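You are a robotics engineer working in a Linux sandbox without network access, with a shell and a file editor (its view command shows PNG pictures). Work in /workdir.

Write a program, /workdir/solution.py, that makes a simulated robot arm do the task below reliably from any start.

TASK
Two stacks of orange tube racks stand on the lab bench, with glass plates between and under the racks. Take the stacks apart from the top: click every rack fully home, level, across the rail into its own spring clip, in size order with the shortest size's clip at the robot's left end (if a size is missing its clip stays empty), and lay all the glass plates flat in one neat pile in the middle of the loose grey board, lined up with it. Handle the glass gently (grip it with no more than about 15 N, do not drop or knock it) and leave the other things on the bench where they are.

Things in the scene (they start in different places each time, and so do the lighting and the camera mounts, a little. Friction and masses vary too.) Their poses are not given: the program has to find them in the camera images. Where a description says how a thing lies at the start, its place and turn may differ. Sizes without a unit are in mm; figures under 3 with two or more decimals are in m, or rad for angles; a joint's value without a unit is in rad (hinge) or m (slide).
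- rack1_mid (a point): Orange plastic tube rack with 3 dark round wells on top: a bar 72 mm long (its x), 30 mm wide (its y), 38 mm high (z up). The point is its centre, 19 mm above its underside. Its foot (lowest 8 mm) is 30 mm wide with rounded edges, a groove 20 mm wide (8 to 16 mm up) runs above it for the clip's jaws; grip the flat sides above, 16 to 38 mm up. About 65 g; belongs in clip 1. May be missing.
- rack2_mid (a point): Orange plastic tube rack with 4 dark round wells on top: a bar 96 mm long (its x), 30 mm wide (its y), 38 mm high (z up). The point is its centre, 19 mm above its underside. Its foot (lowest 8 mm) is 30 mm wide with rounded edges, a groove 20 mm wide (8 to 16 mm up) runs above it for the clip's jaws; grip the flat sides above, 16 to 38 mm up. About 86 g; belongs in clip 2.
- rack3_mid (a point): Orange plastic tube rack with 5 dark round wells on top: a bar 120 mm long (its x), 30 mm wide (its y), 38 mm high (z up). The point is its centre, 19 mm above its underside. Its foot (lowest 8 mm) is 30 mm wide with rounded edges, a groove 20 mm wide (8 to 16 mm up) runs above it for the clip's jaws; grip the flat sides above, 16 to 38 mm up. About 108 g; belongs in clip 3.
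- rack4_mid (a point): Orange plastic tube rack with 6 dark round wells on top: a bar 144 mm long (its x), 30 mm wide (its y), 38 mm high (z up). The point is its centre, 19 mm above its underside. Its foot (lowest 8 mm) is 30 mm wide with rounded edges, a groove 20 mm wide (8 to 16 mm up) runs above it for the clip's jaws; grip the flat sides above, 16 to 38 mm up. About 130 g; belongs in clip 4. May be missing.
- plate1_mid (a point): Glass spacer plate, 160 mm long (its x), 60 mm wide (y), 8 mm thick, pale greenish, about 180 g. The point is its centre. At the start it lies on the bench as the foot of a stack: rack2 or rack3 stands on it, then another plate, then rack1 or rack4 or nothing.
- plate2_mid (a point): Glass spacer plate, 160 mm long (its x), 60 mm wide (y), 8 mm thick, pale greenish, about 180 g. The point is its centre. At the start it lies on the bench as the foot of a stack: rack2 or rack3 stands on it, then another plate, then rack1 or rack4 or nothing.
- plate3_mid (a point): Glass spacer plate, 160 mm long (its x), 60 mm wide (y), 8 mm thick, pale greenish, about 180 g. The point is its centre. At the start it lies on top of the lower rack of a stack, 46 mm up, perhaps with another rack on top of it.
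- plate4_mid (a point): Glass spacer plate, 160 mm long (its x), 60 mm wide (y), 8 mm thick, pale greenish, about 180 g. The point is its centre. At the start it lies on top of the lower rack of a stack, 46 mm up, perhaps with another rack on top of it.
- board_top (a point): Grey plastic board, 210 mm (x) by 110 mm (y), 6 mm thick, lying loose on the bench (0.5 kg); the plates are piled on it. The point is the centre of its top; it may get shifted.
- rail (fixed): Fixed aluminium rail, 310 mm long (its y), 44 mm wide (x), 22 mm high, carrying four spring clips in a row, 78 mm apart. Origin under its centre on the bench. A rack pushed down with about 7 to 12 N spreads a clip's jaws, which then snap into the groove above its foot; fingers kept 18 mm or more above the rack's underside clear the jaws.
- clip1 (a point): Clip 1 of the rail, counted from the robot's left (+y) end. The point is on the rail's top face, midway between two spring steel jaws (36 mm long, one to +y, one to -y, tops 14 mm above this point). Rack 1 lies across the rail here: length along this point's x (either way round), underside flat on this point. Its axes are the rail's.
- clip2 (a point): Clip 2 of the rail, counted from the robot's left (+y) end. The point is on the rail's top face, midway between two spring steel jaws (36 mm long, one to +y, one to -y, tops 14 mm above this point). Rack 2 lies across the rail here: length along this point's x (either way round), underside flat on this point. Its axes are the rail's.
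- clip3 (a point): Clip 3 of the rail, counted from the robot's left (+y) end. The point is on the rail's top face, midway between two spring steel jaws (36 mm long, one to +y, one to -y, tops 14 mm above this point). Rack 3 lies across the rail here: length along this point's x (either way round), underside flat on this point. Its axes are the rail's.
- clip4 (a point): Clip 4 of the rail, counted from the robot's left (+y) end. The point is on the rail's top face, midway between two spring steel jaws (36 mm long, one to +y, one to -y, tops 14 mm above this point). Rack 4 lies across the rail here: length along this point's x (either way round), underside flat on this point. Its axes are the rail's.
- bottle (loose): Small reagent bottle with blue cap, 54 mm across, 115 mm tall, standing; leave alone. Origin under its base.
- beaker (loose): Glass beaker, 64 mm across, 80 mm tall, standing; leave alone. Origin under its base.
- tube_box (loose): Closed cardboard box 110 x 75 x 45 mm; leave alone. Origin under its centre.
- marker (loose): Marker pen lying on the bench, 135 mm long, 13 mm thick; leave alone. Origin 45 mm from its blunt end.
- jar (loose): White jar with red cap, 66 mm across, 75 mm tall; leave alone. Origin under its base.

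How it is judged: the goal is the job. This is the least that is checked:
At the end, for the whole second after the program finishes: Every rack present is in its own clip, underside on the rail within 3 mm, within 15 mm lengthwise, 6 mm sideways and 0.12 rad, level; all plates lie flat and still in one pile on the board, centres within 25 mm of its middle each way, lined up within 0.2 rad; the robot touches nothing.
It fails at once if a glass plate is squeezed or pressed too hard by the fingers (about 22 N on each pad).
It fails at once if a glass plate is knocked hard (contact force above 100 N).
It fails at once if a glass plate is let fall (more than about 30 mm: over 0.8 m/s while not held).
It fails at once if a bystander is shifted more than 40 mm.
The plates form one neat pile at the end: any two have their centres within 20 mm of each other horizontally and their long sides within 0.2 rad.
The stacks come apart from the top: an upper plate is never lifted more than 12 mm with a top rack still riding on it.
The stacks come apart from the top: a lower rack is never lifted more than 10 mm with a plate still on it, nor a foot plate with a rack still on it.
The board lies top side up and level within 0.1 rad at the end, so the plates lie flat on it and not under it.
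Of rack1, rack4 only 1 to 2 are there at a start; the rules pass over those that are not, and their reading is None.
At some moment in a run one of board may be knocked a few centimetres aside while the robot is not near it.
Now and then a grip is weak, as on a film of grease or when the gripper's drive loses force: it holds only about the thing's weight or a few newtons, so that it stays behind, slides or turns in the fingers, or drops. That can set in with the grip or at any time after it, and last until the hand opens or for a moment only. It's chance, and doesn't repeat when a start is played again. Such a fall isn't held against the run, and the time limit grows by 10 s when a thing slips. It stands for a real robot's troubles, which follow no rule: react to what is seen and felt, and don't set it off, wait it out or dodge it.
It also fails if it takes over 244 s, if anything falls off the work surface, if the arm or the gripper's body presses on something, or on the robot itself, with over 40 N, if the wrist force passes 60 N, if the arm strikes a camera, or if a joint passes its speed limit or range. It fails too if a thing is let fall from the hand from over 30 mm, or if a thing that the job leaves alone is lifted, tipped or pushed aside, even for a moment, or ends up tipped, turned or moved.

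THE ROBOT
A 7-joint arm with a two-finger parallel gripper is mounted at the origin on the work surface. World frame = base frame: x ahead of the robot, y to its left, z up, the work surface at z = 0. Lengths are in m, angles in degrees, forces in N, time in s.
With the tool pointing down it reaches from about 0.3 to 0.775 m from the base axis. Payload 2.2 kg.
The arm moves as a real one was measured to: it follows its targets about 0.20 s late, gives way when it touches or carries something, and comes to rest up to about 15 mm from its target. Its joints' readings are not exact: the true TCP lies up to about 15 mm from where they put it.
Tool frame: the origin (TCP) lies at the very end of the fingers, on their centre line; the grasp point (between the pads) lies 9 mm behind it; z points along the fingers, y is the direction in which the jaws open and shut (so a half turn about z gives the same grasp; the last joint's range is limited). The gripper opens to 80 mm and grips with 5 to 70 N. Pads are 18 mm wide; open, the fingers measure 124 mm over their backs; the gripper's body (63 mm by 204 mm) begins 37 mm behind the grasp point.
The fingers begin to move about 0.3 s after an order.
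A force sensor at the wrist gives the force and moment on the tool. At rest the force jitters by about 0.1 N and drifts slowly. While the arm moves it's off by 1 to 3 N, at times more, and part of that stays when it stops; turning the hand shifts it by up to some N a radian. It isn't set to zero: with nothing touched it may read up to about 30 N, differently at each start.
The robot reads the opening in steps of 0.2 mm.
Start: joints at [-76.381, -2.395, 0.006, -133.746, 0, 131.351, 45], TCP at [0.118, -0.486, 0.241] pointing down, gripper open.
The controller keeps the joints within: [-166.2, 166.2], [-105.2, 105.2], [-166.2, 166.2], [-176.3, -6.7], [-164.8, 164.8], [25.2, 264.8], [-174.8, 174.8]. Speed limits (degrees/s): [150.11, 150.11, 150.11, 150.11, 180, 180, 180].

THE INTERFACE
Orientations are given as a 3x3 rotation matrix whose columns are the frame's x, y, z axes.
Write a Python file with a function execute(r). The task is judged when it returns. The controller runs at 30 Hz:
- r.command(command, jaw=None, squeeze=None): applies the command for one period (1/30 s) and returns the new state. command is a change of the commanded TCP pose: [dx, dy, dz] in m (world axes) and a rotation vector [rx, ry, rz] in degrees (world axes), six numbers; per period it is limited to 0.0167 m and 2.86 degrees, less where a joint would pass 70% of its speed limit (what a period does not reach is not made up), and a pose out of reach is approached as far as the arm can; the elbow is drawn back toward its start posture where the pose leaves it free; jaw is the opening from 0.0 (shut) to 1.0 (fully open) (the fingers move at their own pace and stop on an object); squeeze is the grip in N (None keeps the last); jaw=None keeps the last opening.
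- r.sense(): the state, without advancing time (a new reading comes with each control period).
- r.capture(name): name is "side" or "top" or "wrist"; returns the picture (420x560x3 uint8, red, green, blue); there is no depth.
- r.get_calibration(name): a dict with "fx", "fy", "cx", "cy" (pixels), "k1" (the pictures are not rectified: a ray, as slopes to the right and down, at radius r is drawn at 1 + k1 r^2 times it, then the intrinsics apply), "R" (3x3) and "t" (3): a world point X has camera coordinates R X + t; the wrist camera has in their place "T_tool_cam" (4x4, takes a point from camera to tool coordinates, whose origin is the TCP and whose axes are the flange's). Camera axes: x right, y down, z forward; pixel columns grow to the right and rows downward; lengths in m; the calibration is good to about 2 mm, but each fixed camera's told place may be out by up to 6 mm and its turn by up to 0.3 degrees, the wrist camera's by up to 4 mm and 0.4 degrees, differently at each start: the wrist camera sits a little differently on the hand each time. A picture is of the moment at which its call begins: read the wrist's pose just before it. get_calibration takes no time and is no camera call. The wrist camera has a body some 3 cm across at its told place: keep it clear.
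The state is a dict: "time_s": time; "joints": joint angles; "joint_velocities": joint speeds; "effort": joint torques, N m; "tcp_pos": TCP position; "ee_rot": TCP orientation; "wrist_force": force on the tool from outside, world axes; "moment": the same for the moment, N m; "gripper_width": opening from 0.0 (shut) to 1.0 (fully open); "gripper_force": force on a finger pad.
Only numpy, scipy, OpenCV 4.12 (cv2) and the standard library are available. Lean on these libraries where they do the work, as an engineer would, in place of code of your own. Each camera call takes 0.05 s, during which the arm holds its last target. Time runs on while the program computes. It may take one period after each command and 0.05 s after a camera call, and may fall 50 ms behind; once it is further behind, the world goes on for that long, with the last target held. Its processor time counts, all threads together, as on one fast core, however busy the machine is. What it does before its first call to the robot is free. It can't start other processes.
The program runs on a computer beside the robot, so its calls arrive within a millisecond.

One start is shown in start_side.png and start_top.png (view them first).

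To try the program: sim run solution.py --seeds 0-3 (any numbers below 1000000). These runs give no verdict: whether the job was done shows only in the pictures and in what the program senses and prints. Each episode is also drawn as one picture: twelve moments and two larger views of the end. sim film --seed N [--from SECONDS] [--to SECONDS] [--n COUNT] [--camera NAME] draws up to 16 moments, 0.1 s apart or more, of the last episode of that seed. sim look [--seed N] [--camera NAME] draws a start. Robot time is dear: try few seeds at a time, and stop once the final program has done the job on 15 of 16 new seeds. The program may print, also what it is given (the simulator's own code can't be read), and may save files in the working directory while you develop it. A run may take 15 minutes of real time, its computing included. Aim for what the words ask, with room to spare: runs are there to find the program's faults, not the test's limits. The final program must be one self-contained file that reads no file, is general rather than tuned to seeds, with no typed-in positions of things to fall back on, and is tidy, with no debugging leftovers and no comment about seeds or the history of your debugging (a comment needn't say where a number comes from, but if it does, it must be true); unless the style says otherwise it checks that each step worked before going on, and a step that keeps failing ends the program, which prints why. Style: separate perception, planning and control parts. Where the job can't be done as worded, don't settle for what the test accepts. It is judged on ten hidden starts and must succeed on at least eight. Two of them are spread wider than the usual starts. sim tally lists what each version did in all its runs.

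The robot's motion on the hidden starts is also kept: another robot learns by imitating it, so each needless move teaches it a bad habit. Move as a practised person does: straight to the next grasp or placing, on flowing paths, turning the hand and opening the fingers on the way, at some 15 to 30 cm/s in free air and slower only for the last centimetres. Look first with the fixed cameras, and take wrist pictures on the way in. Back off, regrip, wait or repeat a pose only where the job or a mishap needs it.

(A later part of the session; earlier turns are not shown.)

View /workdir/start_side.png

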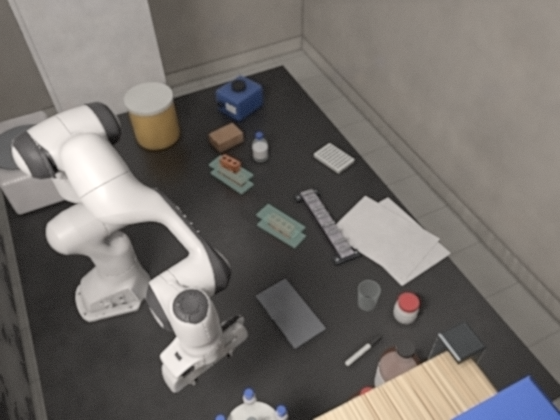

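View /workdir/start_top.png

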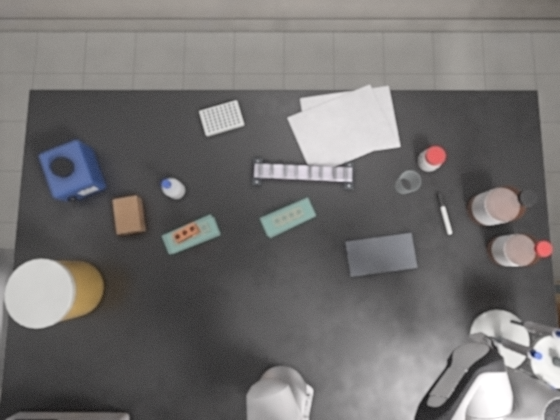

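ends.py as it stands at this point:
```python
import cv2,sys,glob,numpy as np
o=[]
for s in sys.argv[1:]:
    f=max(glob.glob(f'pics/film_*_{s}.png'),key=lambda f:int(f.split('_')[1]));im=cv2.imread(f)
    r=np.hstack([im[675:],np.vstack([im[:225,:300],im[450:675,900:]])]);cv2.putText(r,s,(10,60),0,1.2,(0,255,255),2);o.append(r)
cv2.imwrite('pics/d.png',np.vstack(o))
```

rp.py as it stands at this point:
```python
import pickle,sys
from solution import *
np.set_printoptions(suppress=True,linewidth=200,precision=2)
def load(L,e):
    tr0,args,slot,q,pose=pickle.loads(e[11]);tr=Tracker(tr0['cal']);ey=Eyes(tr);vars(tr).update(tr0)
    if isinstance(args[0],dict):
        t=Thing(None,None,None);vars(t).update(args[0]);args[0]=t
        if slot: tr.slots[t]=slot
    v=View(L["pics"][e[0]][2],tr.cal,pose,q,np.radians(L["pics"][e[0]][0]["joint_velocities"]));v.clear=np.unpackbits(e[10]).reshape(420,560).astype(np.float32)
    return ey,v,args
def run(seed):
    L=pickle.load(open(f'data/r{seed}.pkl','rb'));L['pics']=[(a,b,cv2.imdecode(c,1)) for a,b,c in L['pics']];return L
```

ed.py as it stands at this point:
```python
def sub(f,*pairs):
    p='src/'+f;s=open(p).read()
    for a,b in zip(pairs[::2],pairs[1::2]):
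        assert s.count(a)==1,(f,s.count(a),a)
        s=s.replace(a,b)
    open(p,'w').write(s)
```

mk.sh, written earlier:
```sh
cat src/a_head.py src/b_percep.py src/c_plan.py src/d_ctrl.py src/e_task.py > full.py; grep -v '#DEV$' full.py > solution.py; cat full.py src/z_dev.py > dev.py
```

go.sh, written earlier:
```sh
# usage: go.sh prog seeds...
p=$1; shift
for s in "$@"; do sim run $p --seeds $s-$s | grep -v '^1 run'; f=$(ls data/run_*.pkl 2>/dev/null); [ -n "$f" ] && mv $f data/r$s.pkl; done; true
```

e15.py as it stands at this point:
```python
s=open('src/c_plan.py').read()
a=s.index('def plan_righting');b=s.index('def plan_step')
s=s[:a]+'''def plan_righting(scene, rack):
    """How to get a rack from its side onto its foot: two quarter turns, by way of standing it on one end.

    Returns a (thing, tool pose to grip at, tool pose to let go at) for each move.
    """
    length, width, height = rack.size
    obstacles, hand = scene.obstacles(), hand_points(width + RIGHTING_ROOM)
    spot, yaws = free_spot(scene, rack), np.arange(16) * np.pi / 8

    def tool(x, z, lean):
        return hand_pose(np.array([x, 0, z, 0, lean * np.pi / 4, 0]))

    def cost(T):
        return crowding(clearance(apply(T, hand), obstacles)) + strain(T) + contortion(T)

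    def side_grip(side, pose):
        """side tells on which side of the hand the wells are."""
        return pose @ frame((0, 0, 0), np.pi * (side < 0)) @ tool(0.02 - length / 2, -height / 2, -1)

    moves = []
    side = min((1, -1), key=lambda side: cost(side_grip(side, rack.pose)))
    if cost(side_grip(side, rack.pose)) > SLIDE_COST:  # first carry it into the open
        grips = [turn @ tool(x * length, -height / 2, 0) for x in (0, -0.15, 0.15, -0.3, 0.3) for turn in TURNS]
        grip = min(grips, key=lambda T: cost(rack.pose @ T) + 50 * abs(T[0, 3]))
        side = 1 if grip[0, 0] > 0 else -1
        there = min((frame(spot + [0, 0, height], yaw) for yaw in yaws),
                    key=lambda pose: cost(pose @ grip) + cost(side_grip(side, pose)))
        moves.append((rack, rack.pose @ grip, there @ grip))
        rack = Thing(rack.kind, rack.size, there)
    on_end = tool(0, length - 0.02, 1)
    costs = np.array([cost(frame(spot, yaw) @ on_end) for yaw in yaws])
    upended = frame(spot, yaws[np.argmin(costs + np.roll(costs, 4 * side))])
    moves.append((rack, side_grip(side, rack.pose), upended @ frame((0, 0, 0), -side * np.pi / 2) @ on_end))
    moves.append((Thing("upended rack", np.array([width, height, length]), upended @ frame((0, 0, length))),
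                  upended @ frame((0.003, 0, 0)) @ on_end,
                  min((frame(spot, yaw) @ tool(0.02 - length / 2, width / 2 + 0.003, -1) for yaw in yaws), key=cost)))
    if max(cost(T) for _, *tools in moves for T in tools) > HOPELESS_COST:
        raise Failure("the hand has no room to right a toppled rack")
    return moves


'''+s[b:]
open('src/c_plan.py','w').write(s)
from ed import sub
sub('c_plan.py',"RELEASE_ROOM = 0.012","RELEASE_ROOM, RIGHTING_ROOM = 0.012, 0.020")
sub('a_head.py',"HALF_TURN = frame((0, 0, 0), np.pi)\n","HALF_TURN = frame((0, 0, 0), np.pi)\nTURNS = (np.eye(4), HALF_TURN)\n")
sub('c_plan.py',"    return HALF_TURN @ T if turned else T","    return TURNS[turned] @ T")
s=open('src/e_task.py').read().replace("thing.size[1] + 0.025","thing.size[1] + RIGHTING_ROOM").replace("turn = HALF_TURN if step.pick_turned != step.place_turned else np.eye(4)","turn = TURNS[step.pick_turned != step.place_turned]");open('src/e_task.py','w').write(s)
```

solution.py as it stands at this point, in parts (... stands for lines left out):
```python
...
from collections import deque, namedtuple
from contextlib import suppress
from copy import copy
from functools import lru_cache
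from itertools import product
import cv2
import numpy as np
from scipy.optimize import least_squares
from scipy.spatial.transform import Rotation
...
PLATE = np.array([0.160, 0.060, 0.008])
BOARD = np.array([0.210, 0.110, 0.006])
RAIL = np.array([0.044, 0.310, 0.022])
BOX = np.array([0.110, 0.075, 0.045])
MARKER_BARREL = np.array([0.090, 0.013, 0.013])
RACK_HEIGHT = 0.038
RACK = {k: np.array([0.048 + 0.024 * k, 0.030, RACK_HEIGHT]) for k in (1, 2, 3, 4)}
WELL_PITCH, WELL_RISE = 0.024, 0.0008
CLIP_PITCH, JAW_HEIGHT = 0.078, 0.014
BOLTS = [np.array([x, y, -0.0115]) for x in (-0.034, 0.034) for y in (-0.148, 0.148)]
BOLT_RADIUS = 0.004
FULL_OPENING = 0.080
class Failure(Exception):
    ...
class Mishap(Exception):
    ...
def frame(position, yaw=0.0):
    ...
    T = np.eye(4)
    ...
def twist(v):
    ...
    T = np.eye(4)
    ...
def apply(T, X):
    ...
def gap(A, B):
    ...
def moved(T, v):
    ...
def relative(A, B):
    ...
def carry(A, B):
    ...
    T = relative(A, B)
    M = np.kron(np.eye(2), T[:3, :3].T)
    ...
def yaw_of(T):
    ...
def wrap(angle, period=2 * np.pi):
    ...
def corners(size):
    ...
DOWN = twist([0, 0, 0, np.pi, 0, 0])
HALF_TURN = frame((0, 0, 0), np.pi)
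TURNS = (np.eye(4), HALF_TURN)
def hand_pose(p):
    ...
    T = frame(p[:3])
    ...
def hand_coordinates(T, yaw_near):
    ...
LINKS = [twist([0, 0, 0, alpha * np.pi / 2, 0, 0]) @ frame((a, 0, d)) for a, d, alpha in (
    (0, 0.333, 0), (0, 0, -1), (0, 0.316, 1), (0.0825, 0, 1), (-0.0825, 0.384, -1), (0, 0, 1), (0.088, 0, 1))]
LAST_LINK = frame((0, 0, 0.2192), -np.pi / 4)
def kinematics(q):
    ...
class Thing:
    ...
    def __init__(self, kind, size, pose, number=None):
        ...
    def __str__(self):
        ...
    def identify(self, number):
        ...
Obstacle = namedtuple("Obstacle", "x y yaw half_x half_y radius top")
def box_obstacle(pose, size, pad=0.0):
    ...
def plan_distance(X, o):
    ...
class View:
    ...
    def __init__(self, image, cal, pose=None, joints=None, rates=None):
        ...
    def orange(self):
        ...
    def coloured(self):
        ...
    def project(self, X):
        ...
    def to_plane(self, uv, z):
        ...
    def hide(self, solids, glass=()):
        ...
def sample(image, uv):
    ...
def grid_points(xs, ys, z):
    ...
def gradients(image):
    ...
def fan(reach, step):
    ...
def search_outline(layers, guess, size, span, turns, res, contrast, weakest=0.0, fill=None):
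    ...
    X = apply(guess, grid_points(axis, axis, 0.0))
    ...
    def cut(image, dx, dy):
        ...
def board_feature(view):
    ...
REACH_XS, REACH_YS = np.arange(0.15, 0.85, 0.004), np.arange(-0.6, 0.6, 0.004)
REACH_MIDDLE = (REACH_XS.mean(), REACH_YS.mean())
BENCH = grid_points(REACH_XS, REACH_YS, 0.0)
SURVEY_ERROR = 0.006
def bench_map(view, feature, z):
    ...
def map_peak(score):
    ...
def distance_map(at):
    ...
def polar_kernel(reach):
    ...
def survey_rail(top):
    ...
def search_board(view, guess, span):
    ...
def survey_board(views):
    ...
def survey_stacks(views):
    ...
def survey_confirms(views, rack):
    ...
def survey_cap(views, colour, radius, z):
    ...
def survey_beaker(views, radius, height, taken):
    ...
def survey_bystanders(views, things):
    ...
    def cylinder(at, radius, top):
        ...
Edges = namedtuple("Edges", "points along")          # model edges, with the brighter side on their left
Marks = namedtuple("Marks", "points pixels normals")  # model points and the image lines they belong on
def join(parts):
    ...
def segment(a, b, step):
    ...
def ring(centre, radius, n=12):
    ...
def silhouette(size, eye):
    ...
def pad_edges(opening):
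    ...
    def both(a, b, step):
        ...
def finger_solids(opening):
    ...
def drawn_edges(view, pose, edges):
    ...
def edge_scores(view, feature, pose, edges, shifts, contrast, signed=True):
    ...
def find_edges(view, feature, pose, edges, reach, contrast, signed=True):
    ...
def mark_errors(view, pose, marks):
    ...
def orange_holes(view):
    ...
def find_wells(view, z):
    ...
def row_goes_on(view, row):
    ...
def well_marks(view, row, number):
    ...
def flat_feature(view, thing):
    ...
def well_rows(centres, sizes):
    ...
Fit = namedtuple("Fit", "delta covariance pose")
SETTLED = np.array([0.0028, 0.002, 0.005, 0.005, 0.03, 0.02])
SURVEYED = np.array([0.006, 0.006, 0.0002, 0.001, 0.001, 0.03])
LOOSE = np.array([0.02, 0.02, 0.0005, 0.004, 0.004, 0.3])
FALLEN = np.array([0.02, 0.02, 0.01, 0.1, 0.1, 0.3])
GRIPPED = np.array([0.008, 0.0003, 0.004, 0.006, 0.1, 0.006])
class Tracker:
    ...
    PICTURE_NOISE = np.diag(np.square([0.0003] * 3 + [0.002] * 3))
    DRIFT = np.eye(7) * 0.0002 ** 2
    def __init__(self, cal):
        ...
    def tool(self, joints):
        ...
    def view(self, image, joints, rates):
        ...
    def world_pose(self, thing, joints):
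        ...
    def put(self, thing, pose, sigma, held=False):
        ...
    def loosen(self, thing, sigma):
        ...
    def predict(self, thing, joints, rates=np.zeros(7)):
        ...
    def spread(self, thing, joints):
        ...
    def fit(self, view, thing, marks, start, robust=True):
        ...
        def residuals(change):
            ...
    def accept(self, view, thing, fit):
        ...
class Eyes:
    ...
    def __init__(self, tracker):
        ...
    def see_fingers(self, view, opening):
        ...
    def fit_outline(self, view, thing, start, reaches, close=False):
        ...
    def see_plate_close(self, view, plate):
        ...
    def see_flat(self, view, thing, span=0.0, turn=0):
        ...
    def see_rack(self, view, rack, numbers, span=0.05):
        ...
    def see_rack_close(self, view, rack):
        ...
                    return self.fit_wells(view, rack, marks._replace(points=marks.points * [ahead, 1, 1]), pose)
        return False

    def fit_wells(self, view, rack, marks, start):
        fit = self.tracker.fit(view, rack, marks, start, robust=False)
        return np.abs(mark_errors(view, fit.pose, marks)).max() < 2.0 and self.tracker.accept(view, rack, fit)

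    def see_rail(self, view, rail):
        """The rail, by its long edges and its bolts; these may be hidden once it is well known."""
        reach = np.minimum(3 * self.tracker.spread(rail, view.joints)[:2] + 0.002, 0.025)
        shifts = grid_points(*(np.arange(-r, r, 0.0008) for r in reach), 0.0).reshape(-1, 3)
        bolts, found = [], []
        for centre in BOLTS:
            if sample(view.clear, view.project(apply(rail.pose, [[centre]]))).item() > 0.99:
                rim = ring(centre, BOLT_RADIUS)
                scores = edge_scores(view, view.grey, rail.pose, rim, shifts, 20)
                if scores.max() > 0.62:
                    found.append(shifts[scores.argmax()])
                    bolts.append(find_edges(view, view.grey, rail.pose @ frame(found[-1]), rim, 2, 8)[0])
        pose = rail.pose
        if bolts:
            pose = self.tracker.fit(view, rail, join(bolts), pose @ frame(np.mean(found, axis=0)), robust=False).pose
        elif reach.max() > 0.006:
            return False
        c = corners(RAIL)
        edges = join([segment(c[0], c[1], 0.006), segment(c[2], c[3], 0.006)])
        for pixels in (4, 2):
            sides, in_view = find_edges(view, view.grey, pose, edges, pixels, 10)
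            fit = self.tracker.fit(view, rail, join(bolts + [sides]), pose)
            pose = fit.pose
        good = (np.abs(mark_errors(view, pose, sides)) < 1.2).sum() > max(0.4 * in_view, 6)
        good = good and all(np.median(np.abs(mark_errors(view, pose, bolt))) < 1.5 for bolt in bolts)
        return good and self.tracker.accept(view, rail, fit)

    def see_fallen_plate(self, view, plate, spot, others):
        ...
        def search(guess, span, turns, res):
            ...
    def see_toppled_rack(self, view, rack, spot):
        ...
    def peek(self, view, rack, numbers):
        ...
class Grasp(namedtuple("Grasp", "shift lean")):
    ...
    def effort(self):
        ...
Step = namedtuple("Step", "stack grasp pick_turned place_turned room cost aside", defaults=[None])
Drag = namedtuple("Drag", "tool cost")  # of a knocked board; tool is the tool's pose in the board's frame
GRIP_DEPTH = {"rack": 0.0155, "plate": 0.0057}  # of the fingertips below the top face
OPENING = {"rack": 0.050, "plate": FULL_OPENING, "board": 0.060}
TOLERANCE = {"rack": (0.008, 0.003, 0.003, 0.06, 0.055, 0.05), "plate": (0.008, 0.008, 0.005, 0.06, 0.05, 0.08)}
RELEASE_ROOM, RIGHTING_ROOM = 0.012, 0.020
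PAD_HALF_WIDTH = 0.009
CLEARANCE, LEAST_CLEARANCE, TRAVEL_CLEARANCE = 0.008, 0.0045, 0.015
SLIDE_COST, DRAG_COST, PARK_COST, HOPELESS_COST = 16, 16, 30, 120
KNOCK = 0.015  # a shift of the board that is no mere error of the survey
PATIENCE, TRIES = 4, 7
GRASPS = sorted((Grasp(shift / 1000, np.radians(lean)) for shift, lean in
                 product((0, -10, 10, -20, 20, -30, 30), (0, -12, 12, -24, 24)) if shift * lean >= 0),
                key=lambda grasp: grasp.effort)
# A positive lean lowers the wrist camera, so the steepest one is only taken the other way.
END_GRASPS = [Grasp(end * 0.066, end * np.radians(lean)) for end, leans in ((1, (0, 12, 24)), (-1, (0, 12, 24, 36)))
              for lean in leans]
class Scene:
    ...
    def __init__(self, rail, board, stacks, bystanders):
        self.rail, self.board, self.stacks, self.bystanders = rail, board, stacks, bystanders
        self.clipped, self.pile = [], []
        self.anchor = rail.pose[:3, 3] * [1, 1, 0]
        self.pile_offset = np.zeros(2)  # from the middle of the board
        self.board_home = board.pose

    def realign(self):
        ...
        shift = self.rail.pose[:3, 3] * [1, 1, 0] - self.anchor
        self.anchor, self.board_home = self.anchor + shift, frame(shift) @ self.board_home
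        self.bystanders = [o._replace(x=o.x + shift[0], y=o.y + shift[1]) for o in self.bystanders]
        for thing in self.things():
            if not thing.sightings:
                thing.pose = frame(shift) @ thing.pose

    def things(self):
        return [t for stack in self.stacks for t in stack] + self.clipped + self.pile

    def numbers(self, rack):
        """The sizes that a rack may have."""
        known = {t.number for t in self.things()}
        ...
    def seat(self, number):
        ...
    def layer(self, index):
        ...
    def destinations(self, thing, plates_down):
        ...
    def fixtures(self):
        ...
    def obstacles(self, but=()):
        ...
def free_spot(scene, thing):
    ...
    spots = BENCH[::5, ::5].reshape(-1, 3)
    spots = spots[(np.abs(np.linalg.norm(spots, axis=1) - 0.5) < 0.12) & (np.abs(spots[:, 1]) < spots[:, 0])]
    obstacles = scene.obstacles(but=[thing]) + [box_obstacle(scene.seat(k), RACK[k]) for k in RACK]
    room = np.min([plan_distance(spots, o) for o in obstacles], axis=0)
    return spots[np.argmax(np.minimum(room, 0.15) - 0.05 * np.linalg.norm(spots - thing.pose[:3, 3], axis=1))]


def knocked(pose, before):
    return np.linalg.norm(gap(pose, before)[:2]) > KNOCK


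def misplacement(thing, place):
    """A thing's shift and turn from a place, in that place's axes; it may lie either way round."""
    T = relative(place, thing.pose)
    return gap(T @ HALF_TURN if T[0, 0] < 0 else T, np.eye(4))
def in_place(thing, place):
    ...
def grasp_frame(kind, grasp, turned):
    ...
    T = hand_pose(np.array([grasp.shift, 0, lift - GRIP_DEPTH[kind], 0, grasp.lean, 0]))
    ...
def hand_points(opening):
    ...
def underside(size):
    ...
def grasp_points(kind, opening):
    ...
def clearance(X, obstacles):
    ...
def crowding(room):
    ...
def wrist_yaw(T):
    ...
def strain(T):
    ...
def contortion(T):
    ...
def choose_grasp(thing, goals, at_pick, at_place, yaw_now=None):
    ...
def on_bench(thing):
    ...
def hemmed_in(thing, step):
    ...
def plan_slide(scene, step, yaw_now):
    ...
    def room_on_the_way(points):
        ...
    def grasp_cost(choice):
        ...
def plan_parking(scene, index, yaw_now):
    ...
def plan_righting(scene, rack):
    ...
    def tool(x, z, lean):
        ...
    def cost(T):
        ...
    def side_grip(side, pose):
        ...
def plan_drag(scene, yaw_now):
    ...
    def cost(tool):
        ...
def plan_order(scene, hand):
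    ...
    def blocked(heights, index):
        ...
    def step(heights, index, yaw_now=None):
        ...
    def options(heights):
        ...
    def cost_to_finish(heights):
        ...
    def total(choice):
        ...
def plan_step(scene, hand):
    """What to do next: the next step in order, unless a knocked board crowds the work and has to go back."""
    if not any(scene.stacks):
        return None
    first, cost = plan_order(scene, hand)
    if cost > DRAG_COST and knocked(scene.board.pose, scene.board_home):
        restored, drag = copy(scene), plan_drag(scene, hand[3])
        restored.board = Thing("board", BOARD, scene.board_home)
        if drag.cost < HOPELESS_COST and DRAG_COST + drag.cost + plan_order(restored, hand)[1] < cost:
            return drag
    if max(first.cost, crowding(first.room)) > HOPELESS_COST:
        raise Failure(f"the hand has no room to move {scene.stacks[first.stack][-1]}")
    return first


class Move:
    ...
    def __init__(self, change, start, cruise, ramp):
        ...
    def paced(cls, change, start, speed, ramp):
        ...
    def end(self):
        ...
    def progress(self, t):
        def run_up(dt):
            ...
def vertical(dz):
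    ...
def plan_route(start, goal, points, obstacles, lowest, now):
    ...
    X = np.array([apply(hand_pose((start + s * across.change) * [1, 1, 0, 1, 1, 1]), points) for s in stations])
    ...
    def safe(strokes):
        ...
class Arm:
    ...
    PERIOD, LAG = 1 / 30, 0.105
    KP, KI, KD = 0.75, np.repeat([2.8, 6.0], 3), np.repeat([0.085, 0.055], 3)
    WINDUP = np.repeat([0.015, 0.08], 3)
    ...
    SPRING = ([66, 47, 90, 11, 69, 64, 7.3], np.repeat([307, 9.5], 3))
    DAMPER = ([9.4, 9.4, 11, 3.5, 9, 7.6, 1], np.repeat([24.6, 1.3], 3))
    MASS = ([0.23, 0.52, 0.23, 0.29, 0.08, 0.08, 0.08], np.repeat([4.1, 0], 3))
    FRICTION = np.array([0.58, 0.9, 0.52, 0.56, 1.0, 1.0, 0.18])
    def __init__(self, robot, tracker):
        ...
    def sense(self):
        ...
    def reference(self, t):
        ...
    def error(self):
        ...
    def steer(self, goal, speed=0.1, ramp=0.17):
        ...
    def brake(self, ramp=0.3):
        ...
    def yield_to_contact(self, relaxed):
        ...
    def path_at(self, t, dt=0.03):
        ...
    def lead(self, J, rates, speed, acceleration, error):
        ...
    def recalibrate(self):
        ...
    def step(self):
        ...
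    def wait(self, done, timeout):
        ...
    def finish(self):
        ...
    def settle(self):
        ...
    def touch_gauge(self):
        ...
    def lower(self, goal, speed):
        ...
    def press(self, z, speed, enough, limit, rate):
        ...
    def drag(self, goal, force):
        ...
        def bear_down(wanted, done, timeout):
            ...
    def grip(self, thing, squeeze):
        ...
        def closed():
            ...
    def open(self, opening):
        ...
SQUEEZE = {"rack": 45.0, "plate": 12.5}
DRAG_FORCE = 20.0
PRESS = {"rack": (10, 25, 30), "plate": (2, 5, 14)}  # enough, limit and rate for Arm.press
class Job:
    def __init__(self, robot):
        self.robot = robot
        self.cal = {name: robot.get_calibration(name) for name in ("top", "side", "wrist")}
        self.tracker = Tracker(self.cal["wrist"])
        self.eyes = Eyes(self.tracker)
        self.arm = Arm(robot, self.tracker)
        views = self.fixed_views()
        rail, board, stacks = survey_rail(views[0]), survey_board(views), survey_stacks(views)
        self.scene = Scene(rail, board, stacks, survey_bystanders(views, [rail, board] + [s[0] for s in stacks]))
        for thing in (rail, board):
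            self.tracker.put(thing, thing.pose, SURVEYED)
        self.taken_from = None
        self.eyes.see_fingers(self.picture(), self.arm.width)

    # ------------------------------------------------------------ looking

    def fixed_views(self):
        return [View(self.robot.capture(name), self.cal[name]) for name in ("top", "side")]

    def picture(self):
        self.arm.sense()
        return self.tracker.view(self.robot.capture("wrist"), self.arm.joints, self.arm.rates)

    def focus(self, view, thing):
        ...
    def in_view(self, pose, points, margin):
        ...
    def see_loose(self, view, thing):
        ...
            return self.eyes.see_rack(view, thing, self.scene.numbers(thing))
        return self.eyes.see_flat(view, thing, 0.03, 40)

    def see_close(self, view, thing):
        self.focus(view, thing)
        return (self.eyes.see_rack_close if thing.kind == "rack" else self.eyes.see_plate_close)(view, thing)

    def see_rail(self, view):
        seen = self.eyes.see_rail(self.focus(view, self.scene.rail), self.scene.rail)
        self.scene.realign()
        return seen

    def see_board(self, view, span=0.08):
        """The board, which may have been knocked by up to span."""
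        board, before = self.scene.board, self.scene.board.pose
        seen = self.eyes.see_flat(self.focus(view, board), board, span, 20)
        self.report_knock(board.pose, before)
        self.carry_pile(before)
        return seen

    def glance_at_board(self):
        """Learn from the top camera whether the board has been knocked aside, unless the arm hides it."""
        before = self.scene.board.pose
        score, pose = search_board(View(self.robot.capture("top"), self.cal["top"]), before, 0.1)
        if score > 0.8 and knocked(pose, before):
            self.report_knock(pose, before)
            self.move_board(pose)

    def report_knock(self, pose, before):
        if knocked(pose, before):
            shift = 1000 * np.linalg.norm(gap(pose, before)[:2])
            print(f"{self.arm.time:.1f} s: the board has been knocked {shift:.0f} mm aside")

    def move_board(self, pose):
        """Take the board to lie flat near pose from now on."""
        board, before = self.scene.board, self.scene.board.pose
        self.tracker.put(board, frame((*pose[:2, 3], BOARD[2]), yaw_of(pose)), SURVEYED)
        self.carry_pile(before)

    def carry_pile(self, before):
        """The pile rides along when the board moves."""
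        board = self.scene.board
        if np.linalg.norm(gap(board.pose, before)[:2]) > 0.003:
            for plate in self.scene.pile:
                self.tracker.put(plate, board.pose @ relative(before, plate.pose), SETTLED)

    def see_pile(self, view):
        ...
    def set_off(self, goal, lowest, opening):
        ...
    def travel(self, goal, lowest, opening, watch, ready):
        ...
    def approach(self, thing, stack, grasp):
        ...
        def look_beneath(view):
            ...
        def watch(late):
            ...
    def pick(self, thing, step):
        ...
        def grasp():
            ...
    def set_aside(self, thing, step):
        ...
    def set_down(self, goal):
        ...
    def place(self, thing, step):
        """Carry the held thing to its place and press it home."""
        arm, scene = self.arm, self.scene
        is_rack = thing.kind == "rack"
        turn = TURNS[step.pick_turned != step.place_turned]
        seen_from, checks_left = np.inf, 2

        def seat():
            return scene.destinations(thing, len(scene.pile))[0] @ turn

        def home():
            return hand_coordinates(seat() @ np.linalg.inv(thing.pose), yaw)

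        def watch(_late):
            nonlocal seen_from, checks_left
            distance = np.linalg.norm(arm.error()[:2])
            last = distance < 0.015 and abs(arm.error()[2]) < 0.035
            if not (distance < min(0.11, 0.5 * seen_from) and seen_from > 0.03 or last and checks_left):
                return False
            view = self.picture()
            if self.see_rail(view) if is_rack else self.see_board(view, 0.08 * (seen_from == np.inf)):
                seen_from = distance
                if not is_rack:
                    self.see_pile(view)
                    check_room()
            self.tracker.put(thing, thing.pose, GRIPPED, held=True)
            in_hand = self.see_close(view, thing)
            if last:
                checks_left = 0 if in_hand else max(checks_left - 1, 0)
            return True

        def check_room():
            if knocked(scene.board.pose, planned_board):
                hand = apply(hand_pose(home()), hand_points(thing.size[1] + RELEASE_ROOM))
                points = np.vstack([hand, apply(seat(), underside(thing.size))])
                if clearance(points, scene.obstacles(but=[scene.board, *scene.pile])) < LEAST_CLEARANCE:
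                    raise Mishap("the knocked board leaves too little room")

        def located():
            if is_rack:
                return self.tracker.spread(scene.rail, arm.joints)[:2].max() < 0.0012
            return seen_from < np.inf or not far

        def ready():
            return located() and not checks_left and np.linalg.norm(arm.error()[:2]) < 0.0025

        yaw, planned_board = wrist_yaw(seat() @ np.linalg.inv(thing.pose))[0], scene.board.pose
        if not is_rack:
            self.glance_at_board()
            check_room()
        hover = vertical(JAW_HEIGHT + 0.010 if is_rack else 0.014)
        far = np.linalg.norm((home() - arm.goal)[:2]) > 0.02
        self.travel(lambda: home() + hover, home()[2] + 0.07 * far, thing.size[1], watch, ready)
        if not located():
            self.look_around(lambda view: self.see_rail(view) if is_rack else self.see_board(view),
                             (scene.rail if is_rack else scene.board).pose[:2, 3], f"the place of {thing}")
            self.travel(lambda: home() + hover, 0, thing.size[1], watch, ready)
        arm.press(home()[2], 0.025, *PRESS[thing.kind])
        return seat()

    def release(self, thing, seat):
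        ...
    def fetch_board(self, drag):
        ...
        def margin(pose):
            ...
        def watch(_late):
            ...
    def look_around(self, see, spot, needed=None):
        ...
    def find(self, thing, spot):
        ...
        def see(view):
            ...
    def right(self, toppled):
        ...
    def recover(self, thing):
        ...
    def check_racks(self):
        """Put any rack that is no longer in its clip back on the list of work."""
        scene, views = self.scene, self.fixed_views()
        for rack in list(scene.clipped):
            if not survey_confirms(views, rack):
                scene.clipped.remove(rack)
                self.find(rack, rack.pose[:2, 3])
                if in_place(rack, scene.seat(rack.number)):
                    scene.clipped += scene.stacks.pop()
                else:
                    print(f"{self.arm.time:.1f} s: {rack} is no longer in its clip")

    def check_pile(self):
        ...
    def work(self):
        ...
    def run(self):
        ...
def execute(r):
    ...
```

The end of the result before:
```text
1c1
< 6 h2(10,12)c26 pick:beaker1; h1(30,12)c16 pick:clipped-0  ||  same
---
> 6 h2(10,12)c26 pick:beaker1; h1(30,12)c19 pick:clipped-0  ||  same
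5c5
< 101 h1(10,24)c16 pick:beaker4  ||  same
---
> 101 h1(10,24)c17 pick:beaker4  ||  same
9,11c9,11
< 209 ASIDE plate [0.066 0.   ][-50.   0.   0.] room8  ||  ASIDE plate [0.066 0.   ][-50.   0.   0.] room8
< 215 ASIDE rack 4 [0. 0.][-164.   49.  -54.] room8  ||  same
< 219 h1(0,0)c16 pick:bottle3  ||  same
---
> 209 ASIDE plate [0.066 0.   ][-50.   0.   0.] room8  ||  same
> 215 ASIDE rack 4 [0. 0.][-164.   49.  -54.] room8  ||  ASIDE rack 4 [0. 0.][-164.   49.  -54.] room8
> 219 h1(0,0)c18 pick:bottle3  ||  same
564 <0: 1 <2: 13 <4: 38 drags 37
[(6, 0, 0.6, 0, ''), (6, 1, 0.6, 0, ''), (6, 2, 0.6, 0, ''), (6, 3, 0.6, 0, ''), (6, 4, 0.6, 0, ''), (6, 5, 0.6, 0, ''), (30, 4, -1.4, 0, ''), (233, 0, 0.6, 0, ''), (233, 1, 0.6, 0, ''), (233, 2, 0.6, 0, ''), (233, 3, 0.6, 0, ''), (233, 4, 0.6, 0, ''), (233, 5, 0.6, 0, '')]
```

```bash
cd /workdir && md5sum solution.py; sim run solution.py --seeds 316-319; sim tally | tail -1; python ends.py 316 317 318 319
```

View /workdir/pics/d.png

```text
60717d153718320005337d51438b4f1c  solution.py
seed 316: ran (66.02 s, 0.4 s of it while the program computed)
  peaks (forces smoothed over 0.04 s; joint_speed as a share of its limit): {'wrist_N': 24.65, 'joint_speed': 0.4}
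  printed:
    30.6 s: the board has been knocked 23 mm aside
    Done after 65 s.
seed 317: ran (52.9 s, 0.38 s of it while the program computed)
  peaks (forces smoothed over 0.04 s; joint_speed as a share of its limit): {'wrist_N': 15.58, 'joint_speed': 0.51}
  printed:
    Done after 51 s.
seed 318: ran (76.63 s, 0.85 s of it while the program computed)
  peaks (forces smoothed over 0.04 s; joint_speed as a share of its limit): {'wrist_N': 18.43, 'joint_speed': 0.49}
  printed:
    6.6 s: the board has been knocked 17 mm aside
    6.6 s: the knocked board leaves too little room
    13.0 s: the board has been knocked 16 mm aside
    14.5 s: the board has been knocked 16 mm aside
    20.4 s: the grip on rack 3 is weak
    32.8 s: the board has been knocked 43 mm aside
    33.3 s: plate slipped out of the fingers
    Done after 75 s.
seed 319: ran (64.14 s, 0.49 s of it while the program computed)
  peaks (forces smoothed over 0.04 s; joint_speed as a share of its limit): {'wrist_N': 20.02, 'joint_speed': 0.58}
  printed:
    18.6 s: the board has been knocked 58 mm aside
    18.6 s: the knocked board leaves too little room
    Done after 63 s.
seed 316 drawn, picture: /workdir/pics/film_141_316.png
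seed 317 drawn, picture: /workdir/pics/film_141_317.png
seed 318 drawn, picture: /workdir/pics/film_141_318.png
seed 319 drawn, picture: /workdir/pics/film_141_319.png
4 run
version 27, solution.py as it stands: 4 runs, on seeds 316-319; peak wrist force 25 N, highest fall 6 mm, largest shift of a thing to be left alone 0 mm
```

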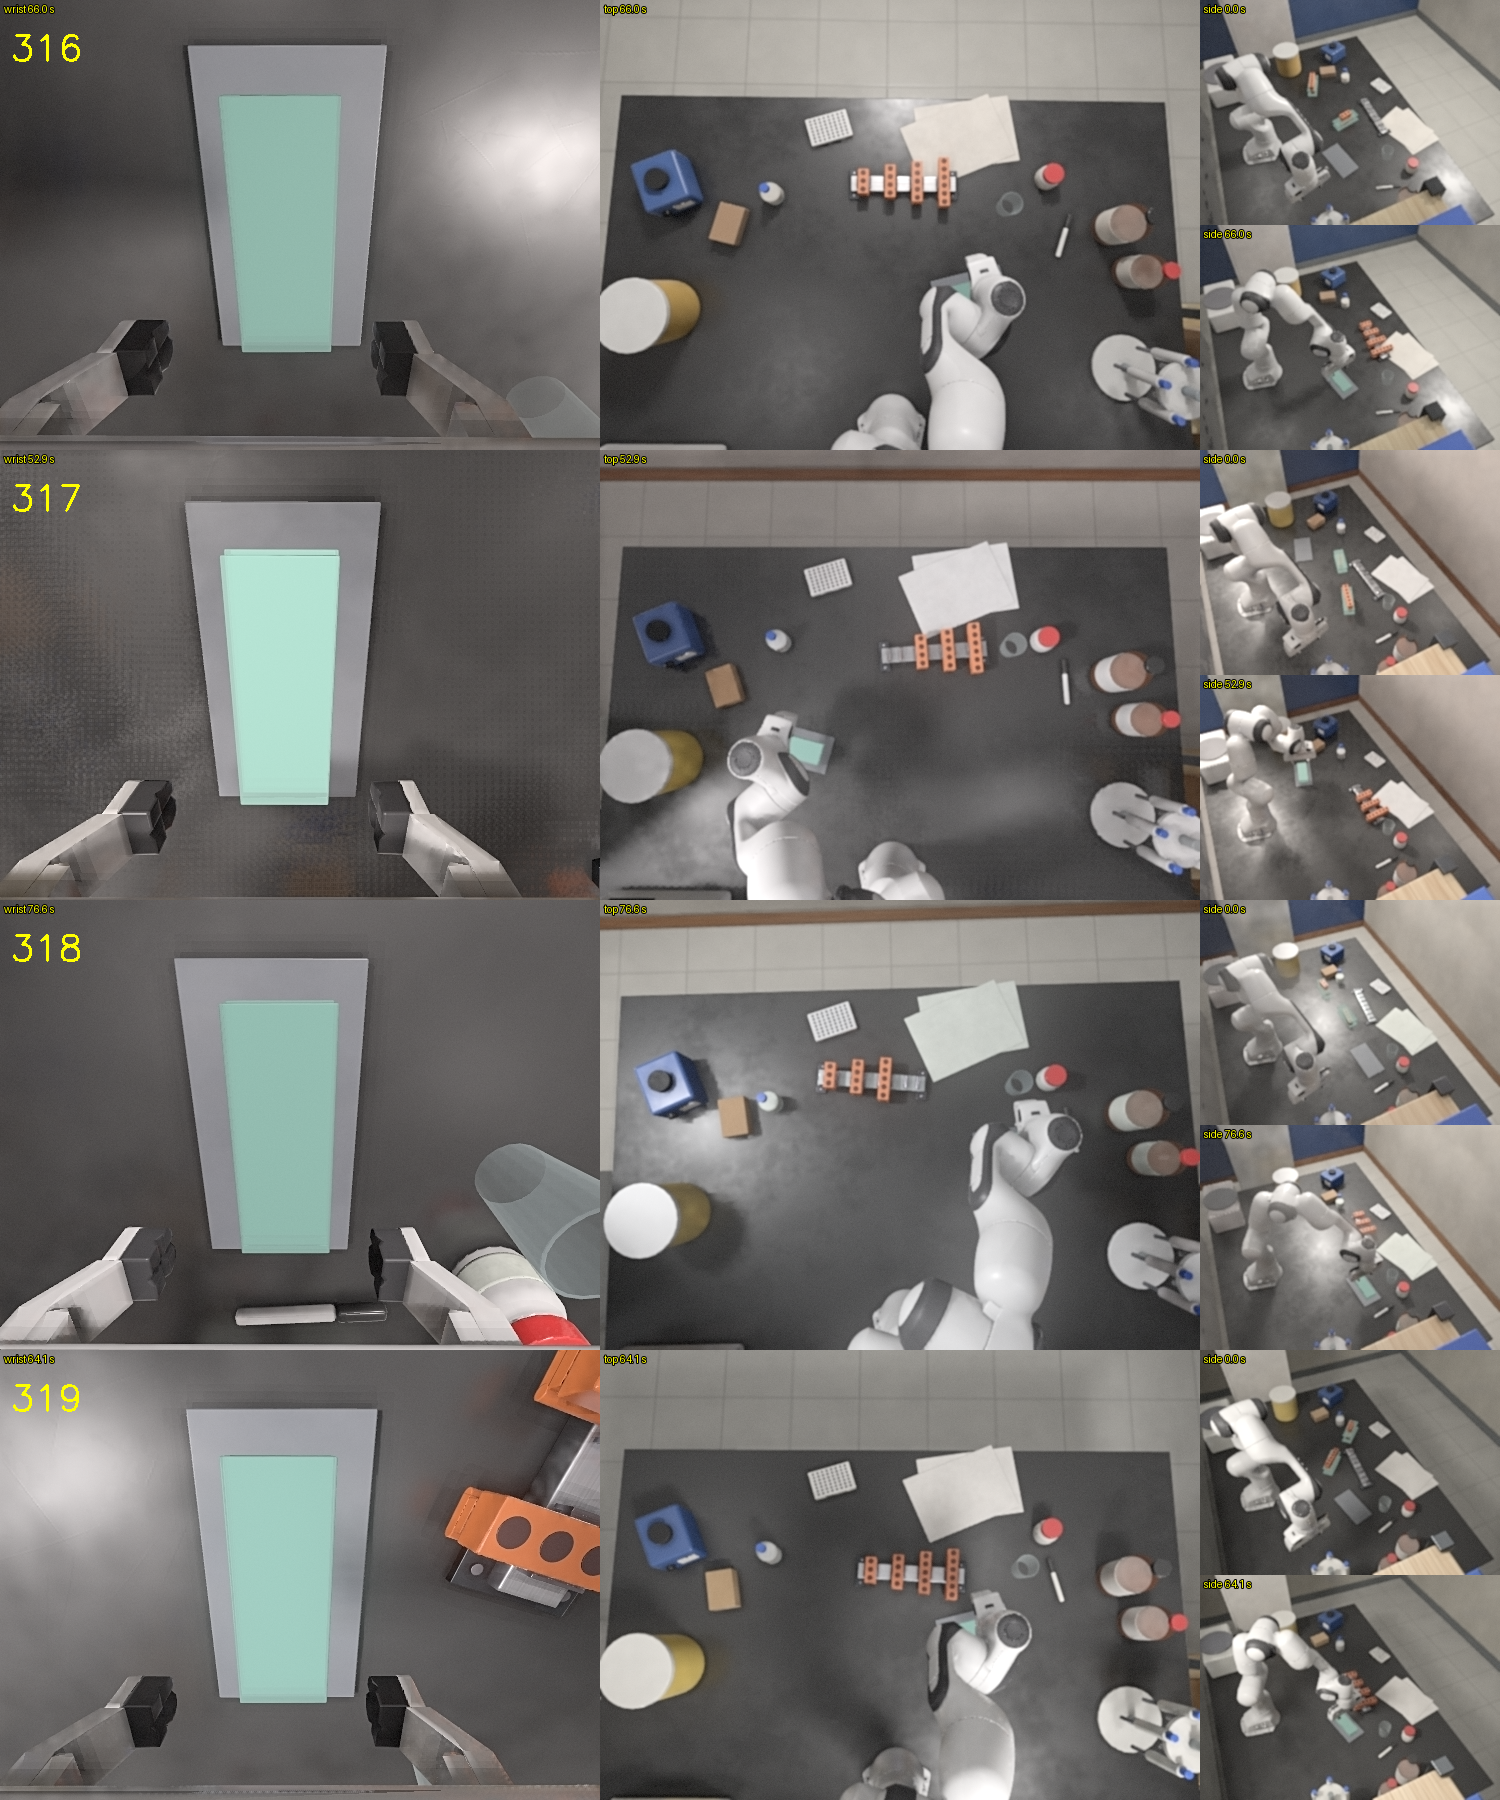

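```bash
cd /workdir && cat > t33.py <<'E'
from rp import *
for s in '0 1 2 6 8 33 100 101 102 103 220 301 308 310 315'.split():
    L=run(s);vs=[View(L['pics'][i][2],L['cal'][n]) for i,n in enumerate(('top','side'))]
    rail,board,st=survey_rail(vs[0]),survey_board(vs),survey_stacks(vs)
    ok=[e for e in L['ev'] if e[4]]
    first=[e for e in ok if e[2] in('see_rack','see_flat') and e[3]!='board' and e[1]<5.5 and e[6][0][1][2,3]>.05][-1];p=first[6][0][1][:2,3]
    d=min((p-k[-1].pose[:2,3] for k in st),key=np.linalg.norm)
    R=[e for e in ok if e[2]=='see_rail'];B=[e for e in ok if e[3]=='board']
    f=lambda e,t:((e[6][0][1][:2,3]-t.pose[:2,3])*1e3).round(0)
    print(s,first[3],(d*1e3).round(0),'rail',round(R[0][1]),f(R[0],rail),f(R[-1],rail),'board',B and (round(B[0][1]),f(B[0],board),f(B[-1],board)))
E
python t33.py
```

```text
0 rack 1 [  1. -12.] rail 2 [-15.  -5.] [-2.  0.] board (31, array([-4., -2.]), array([  1., -12.]))
1 rack 1 [10. -9.] rail 3 [-1. -1.] [ 6. -5.] board (21, array([ 3., -6.]), array([ -6., -24.]))
2 rack 1 [ -2. -10.] rail 6 [2. 4.] [-6.  2.] board (20, array([-8.,  3.]), array([-0., -4.]))
6 rack 4 [ 2. -1.] rail 3 [ 2. -1.] [5. 2.] board (14, array([ 4., 50.]), array([ 5., 49.]))
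8 rack 1 [ -7. -11.] rail 6 [ 0. -5.] [ 0. -3.] board (21, array([ 1., -6.]), array([11., 12.]))
33 rack 1 [-0. -9.] rail 8 [ 4. -7.] [ 2. -6.] board (16, array([ 49., -12.]), array([ 48., -11.]))
100 rack 4 [4. 6.] rail 2 [-5. -3.] [ 4. -0.] board (22, array([42.,  4.]), array([42.,  3.]))
101 rack 4 [ 1. -8.] rail 5 [ 2. -3.] [ 1. -1.] board (25, array([1., 0.]), array([ 1., -1.]))
102 rack 4 [ -6. -12.] rail 6 [-3. -3.] [-3. -2.] board (23, array([-3., -3.]), array([ 1., -2.]))
103 rack 4 [ -1. -18.] rail 44 [ 0. -6.] [ 1. -5.] board (58, array([-24.,  58.]), array([-23.,  58.]))
220 rack 4 [-1. -4.] rail 2 [-1. -6.] [-2. -3.] board (22, array([-5., -2.]), array([33.,  1.]))
301 plate [6. 2.] rail 14 [8. 2.] [3. 7.] board (6, array([ 4., 12.]), array([2., 9.]))
308 rack 1 [  4. -15.] rail 6 [ 4. -2.] [ 5. -1.] board (21, array([ 18., -56.]), array([-13., -58.]))
310 rack 4 [-1. -5.] rail 6 [-1. -4.] [-2.  1.] board (13, array([-4., -1.]), array([-3., -1.]))
315 rack 4 [5. 2.] rail 6 [4. 1.] [6. 1.] board (14, array([ 76., -14.]), array([14.,  3.]))
```

```bash
cd /workdir && python - <<'E'
from ed import sub
s=open('src/c_plan.py').read()
a=s.index('        self.anchor = rail.pose');b=s.index('    def things(self)')
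s=s[:a]+'''        self.surveyed_rail, self.correction = rail.pose, np.zeros(3)
        self.board_home, self.knocks = board.pose, 0
        self.pile_offset = np.zeros(2)  # from the middle of the board

    def realign(self, measured, surveyed):
        """Give what only the fixed cameras have seen the correction that the wrist camera found for one thing."""
        correction = np.r_[gap(measured, surveyed)[:2], 0]
        shift, self.correction = correction - self.correction, correction
        self.bystanders = [o._replace(x=o.x + shift[0], y=o.y + shift[1]) for o in self.bystanders]
        self.board_home = frame(shift) @ self.board_home
        for thing in self.things() + [self.board]:
            if not thing.sightings:
                thing.pose = frame(shift) @ thing.pose

'''+s[b:]
open('src/c_plan.py','w').write(s)
sub('c_plan.py','''def knocked(pose, before):
    return np.linalg.norm(gap(pose, before)[:2]) > KNOCK
''','''def shift_between(pose, before):
    return np.linalg.norm(gap(pose, before)[:2])
''','knocked(scene.board.pose, scene.board_home):','shift_between(scene.board.pose, scene.board_home) > KNOCK:',
'''KNOCK = 0.015  # a shift of the board that is no mere error of the survey
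''','''# Shifts of the board that are no mere error of the survey: once that is realigned, and before.
KNOCK, FIRST_KNOCK = 0.015, 0.023
''')
s=open('src/e_task.py').read()
a=s.index('    def see_rail');b=s.index('    def move_board')
s=s[:a]+'''    def see_rail(self, view):
        scene = self.scene
        seen = self.eyes.see_rail(self.focus(view, scene.rail), scene.rail)
        if seen:
            scene.realign(scene.rail.pose, scene.surveyed_rail)
        return seen

    def see_board(self, view, span=0.08):
        """The board, which may have been knocked by up to span."""
        scene, board, before = self.scene, self.scene.board, self.scene.board.pose
        seen = self.eyes.see_flat(self.focus(view, board), board, span, 20)
        shift = shift_between(board.pose, before)
        if seen and shift < FIRST_KNOCK and not (scene.correction.any() or scene.knocks):
            scene.realign(board.pose, before)
        elif shift > KNOCK:
            self.note_knock(shift)
        self.carry_pile(before)
        return seen

    def glance_at_board(self):
        """Learn from the top camera whether the board has been knocked aside, unless the arm hides it."""
        before = self.scene.board.pose
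        score, pose = search_board(self.top_view(), before, 0.1)
        if score > 0.8 and shift_between(pose, before) > KNOCK:
            self.note_knock(shift_between(pose, before))
            self.move_board(pose)

    def note_knock(self, shift):
        self.scene.knocks += 1
        print(f"{self.arm.time:.1f} s: the board has been knocked {shift * 1000:.0f} mm aside")

'''+s[b:]
open('src/e_task.py','w').write(s)
sub('e_task.py','''    def fixed_views(self):
        return [View(self.robot.capture(name), self.cal[name]) for name in ("top", "side")]
''','''    def fixed_view(self, name):
        return View(self.robot.capture(name), self.cal[name])

    def top_view(self):
        """The top camera's view, brought into line with the wrist camera."""
        view = self.fixed_view("top")
        view.pose[:3, 3] += self.scene.correction
        return view
''','views = self.fixed_views()\n        rail','views = [self.fixed_view("top"), self.fixed_view("side")]\n        rail',
'scene, views = self.scene, self.fixed_views()','scene, views = self.scene, [self.top_view(), self.fixed_view("side")]',
'if np.linalg.norm(gap(board.pose, before)[:2]) > 0.003:','if shift_between(board.pose, before) > 0.003:',
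'if knocked(scene.board.pose, planned_board):','if scene.knocks > knocks_at_pick:',
'yaw, planned_board = wrist_yaw(seat() @ np.linalg.inv(thing.pose))[0], scene.board.pose','yaw, knocks_at_pick = wrist_yaw(seat() @ np.linalg.inv(thing.pose))[0], scene.knocks')
E
sh mk.sh; grep -n "knocked(\|anchor\|fixed_views" solution.py; awk 'length>120{print FNR": "length}' solution.py; python t11.py | wc -l; sh go.sh dev.py 318
```

```text
17
seed 318: ran (63.88 s, 0.99 s of it while the program computed)
  peaks (forces smoothed over 0.04 s; joint_speed as a share of its limit): {'wrist_N': 16.28, 'joint_speed': 0.48}
  printed:
        True 0.008 [-0.01  0.  ] (0, 0) 8 1
    plate 8.4 True [-0.2  0.   0.1 -0.  -0.2 -0.7] [-0.2 -0.  -0.7  0.  -1.4 -0.3]
        True 0.006 [0. 0.] (0, 0) 8 1
    rack 3 15.8 True [-0.3  0.1 -0.6 -0.3  2.3  0.1] [-0.4  0.1 -0.3 -0.3 -4.3  2.2]
        True 0.001 [-0.01 -0.21] (0, 0) 8 2
    plate 27.0 True [-0.4 -0.6 -0.8 -2.   0.9  2.2] [-0.4 -0.5 -0.8 -1.9 -2.9  1.6]
        True 0.003 [0. 0.] (0, 1) 8 2
    35.6 s: the board has been knocked 21 mm aside
    rack 1 36.0 True [ 0.3  0.3 -0.6  1.4 -2.   0.5] [ 0.6  0.1  0.4  1.4  2.5 -0.8]
    pile slid [-1.0880086  -1.85459226]
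        True 0.005 [0. 0.] (0, 1) 8 1
    plate 44.2 True [ 0.5 -0.  -0.1  0.5 -0.1  1.2] [ 0.4 -0.2 -0.1  0.5  4.3  0. ]
        True 0.009 [0. 0.] (0, 1) 8 1
    rack 2 52.8 True [ 0.   0.5 -0.  -0.1 -0.9  0.1] [-0.4  0.4  0.4 -0.1 -5.7 -2.3]
        True 0.007 [0. 0.] (0, 1) 8 1
    plate 60.9 True [ 0.5  0.1 -0.  -1.3 -1.8  5.4] [ 0.5 -0.  -0.2 -1.3  3.6  3. ]
    pile [-1.1 -1.6 31.8  1.6 -5.1  2.5]
    Done after 62 s.
seed 318 drawn, picture: /workdir/pics/film_142_318.png
```

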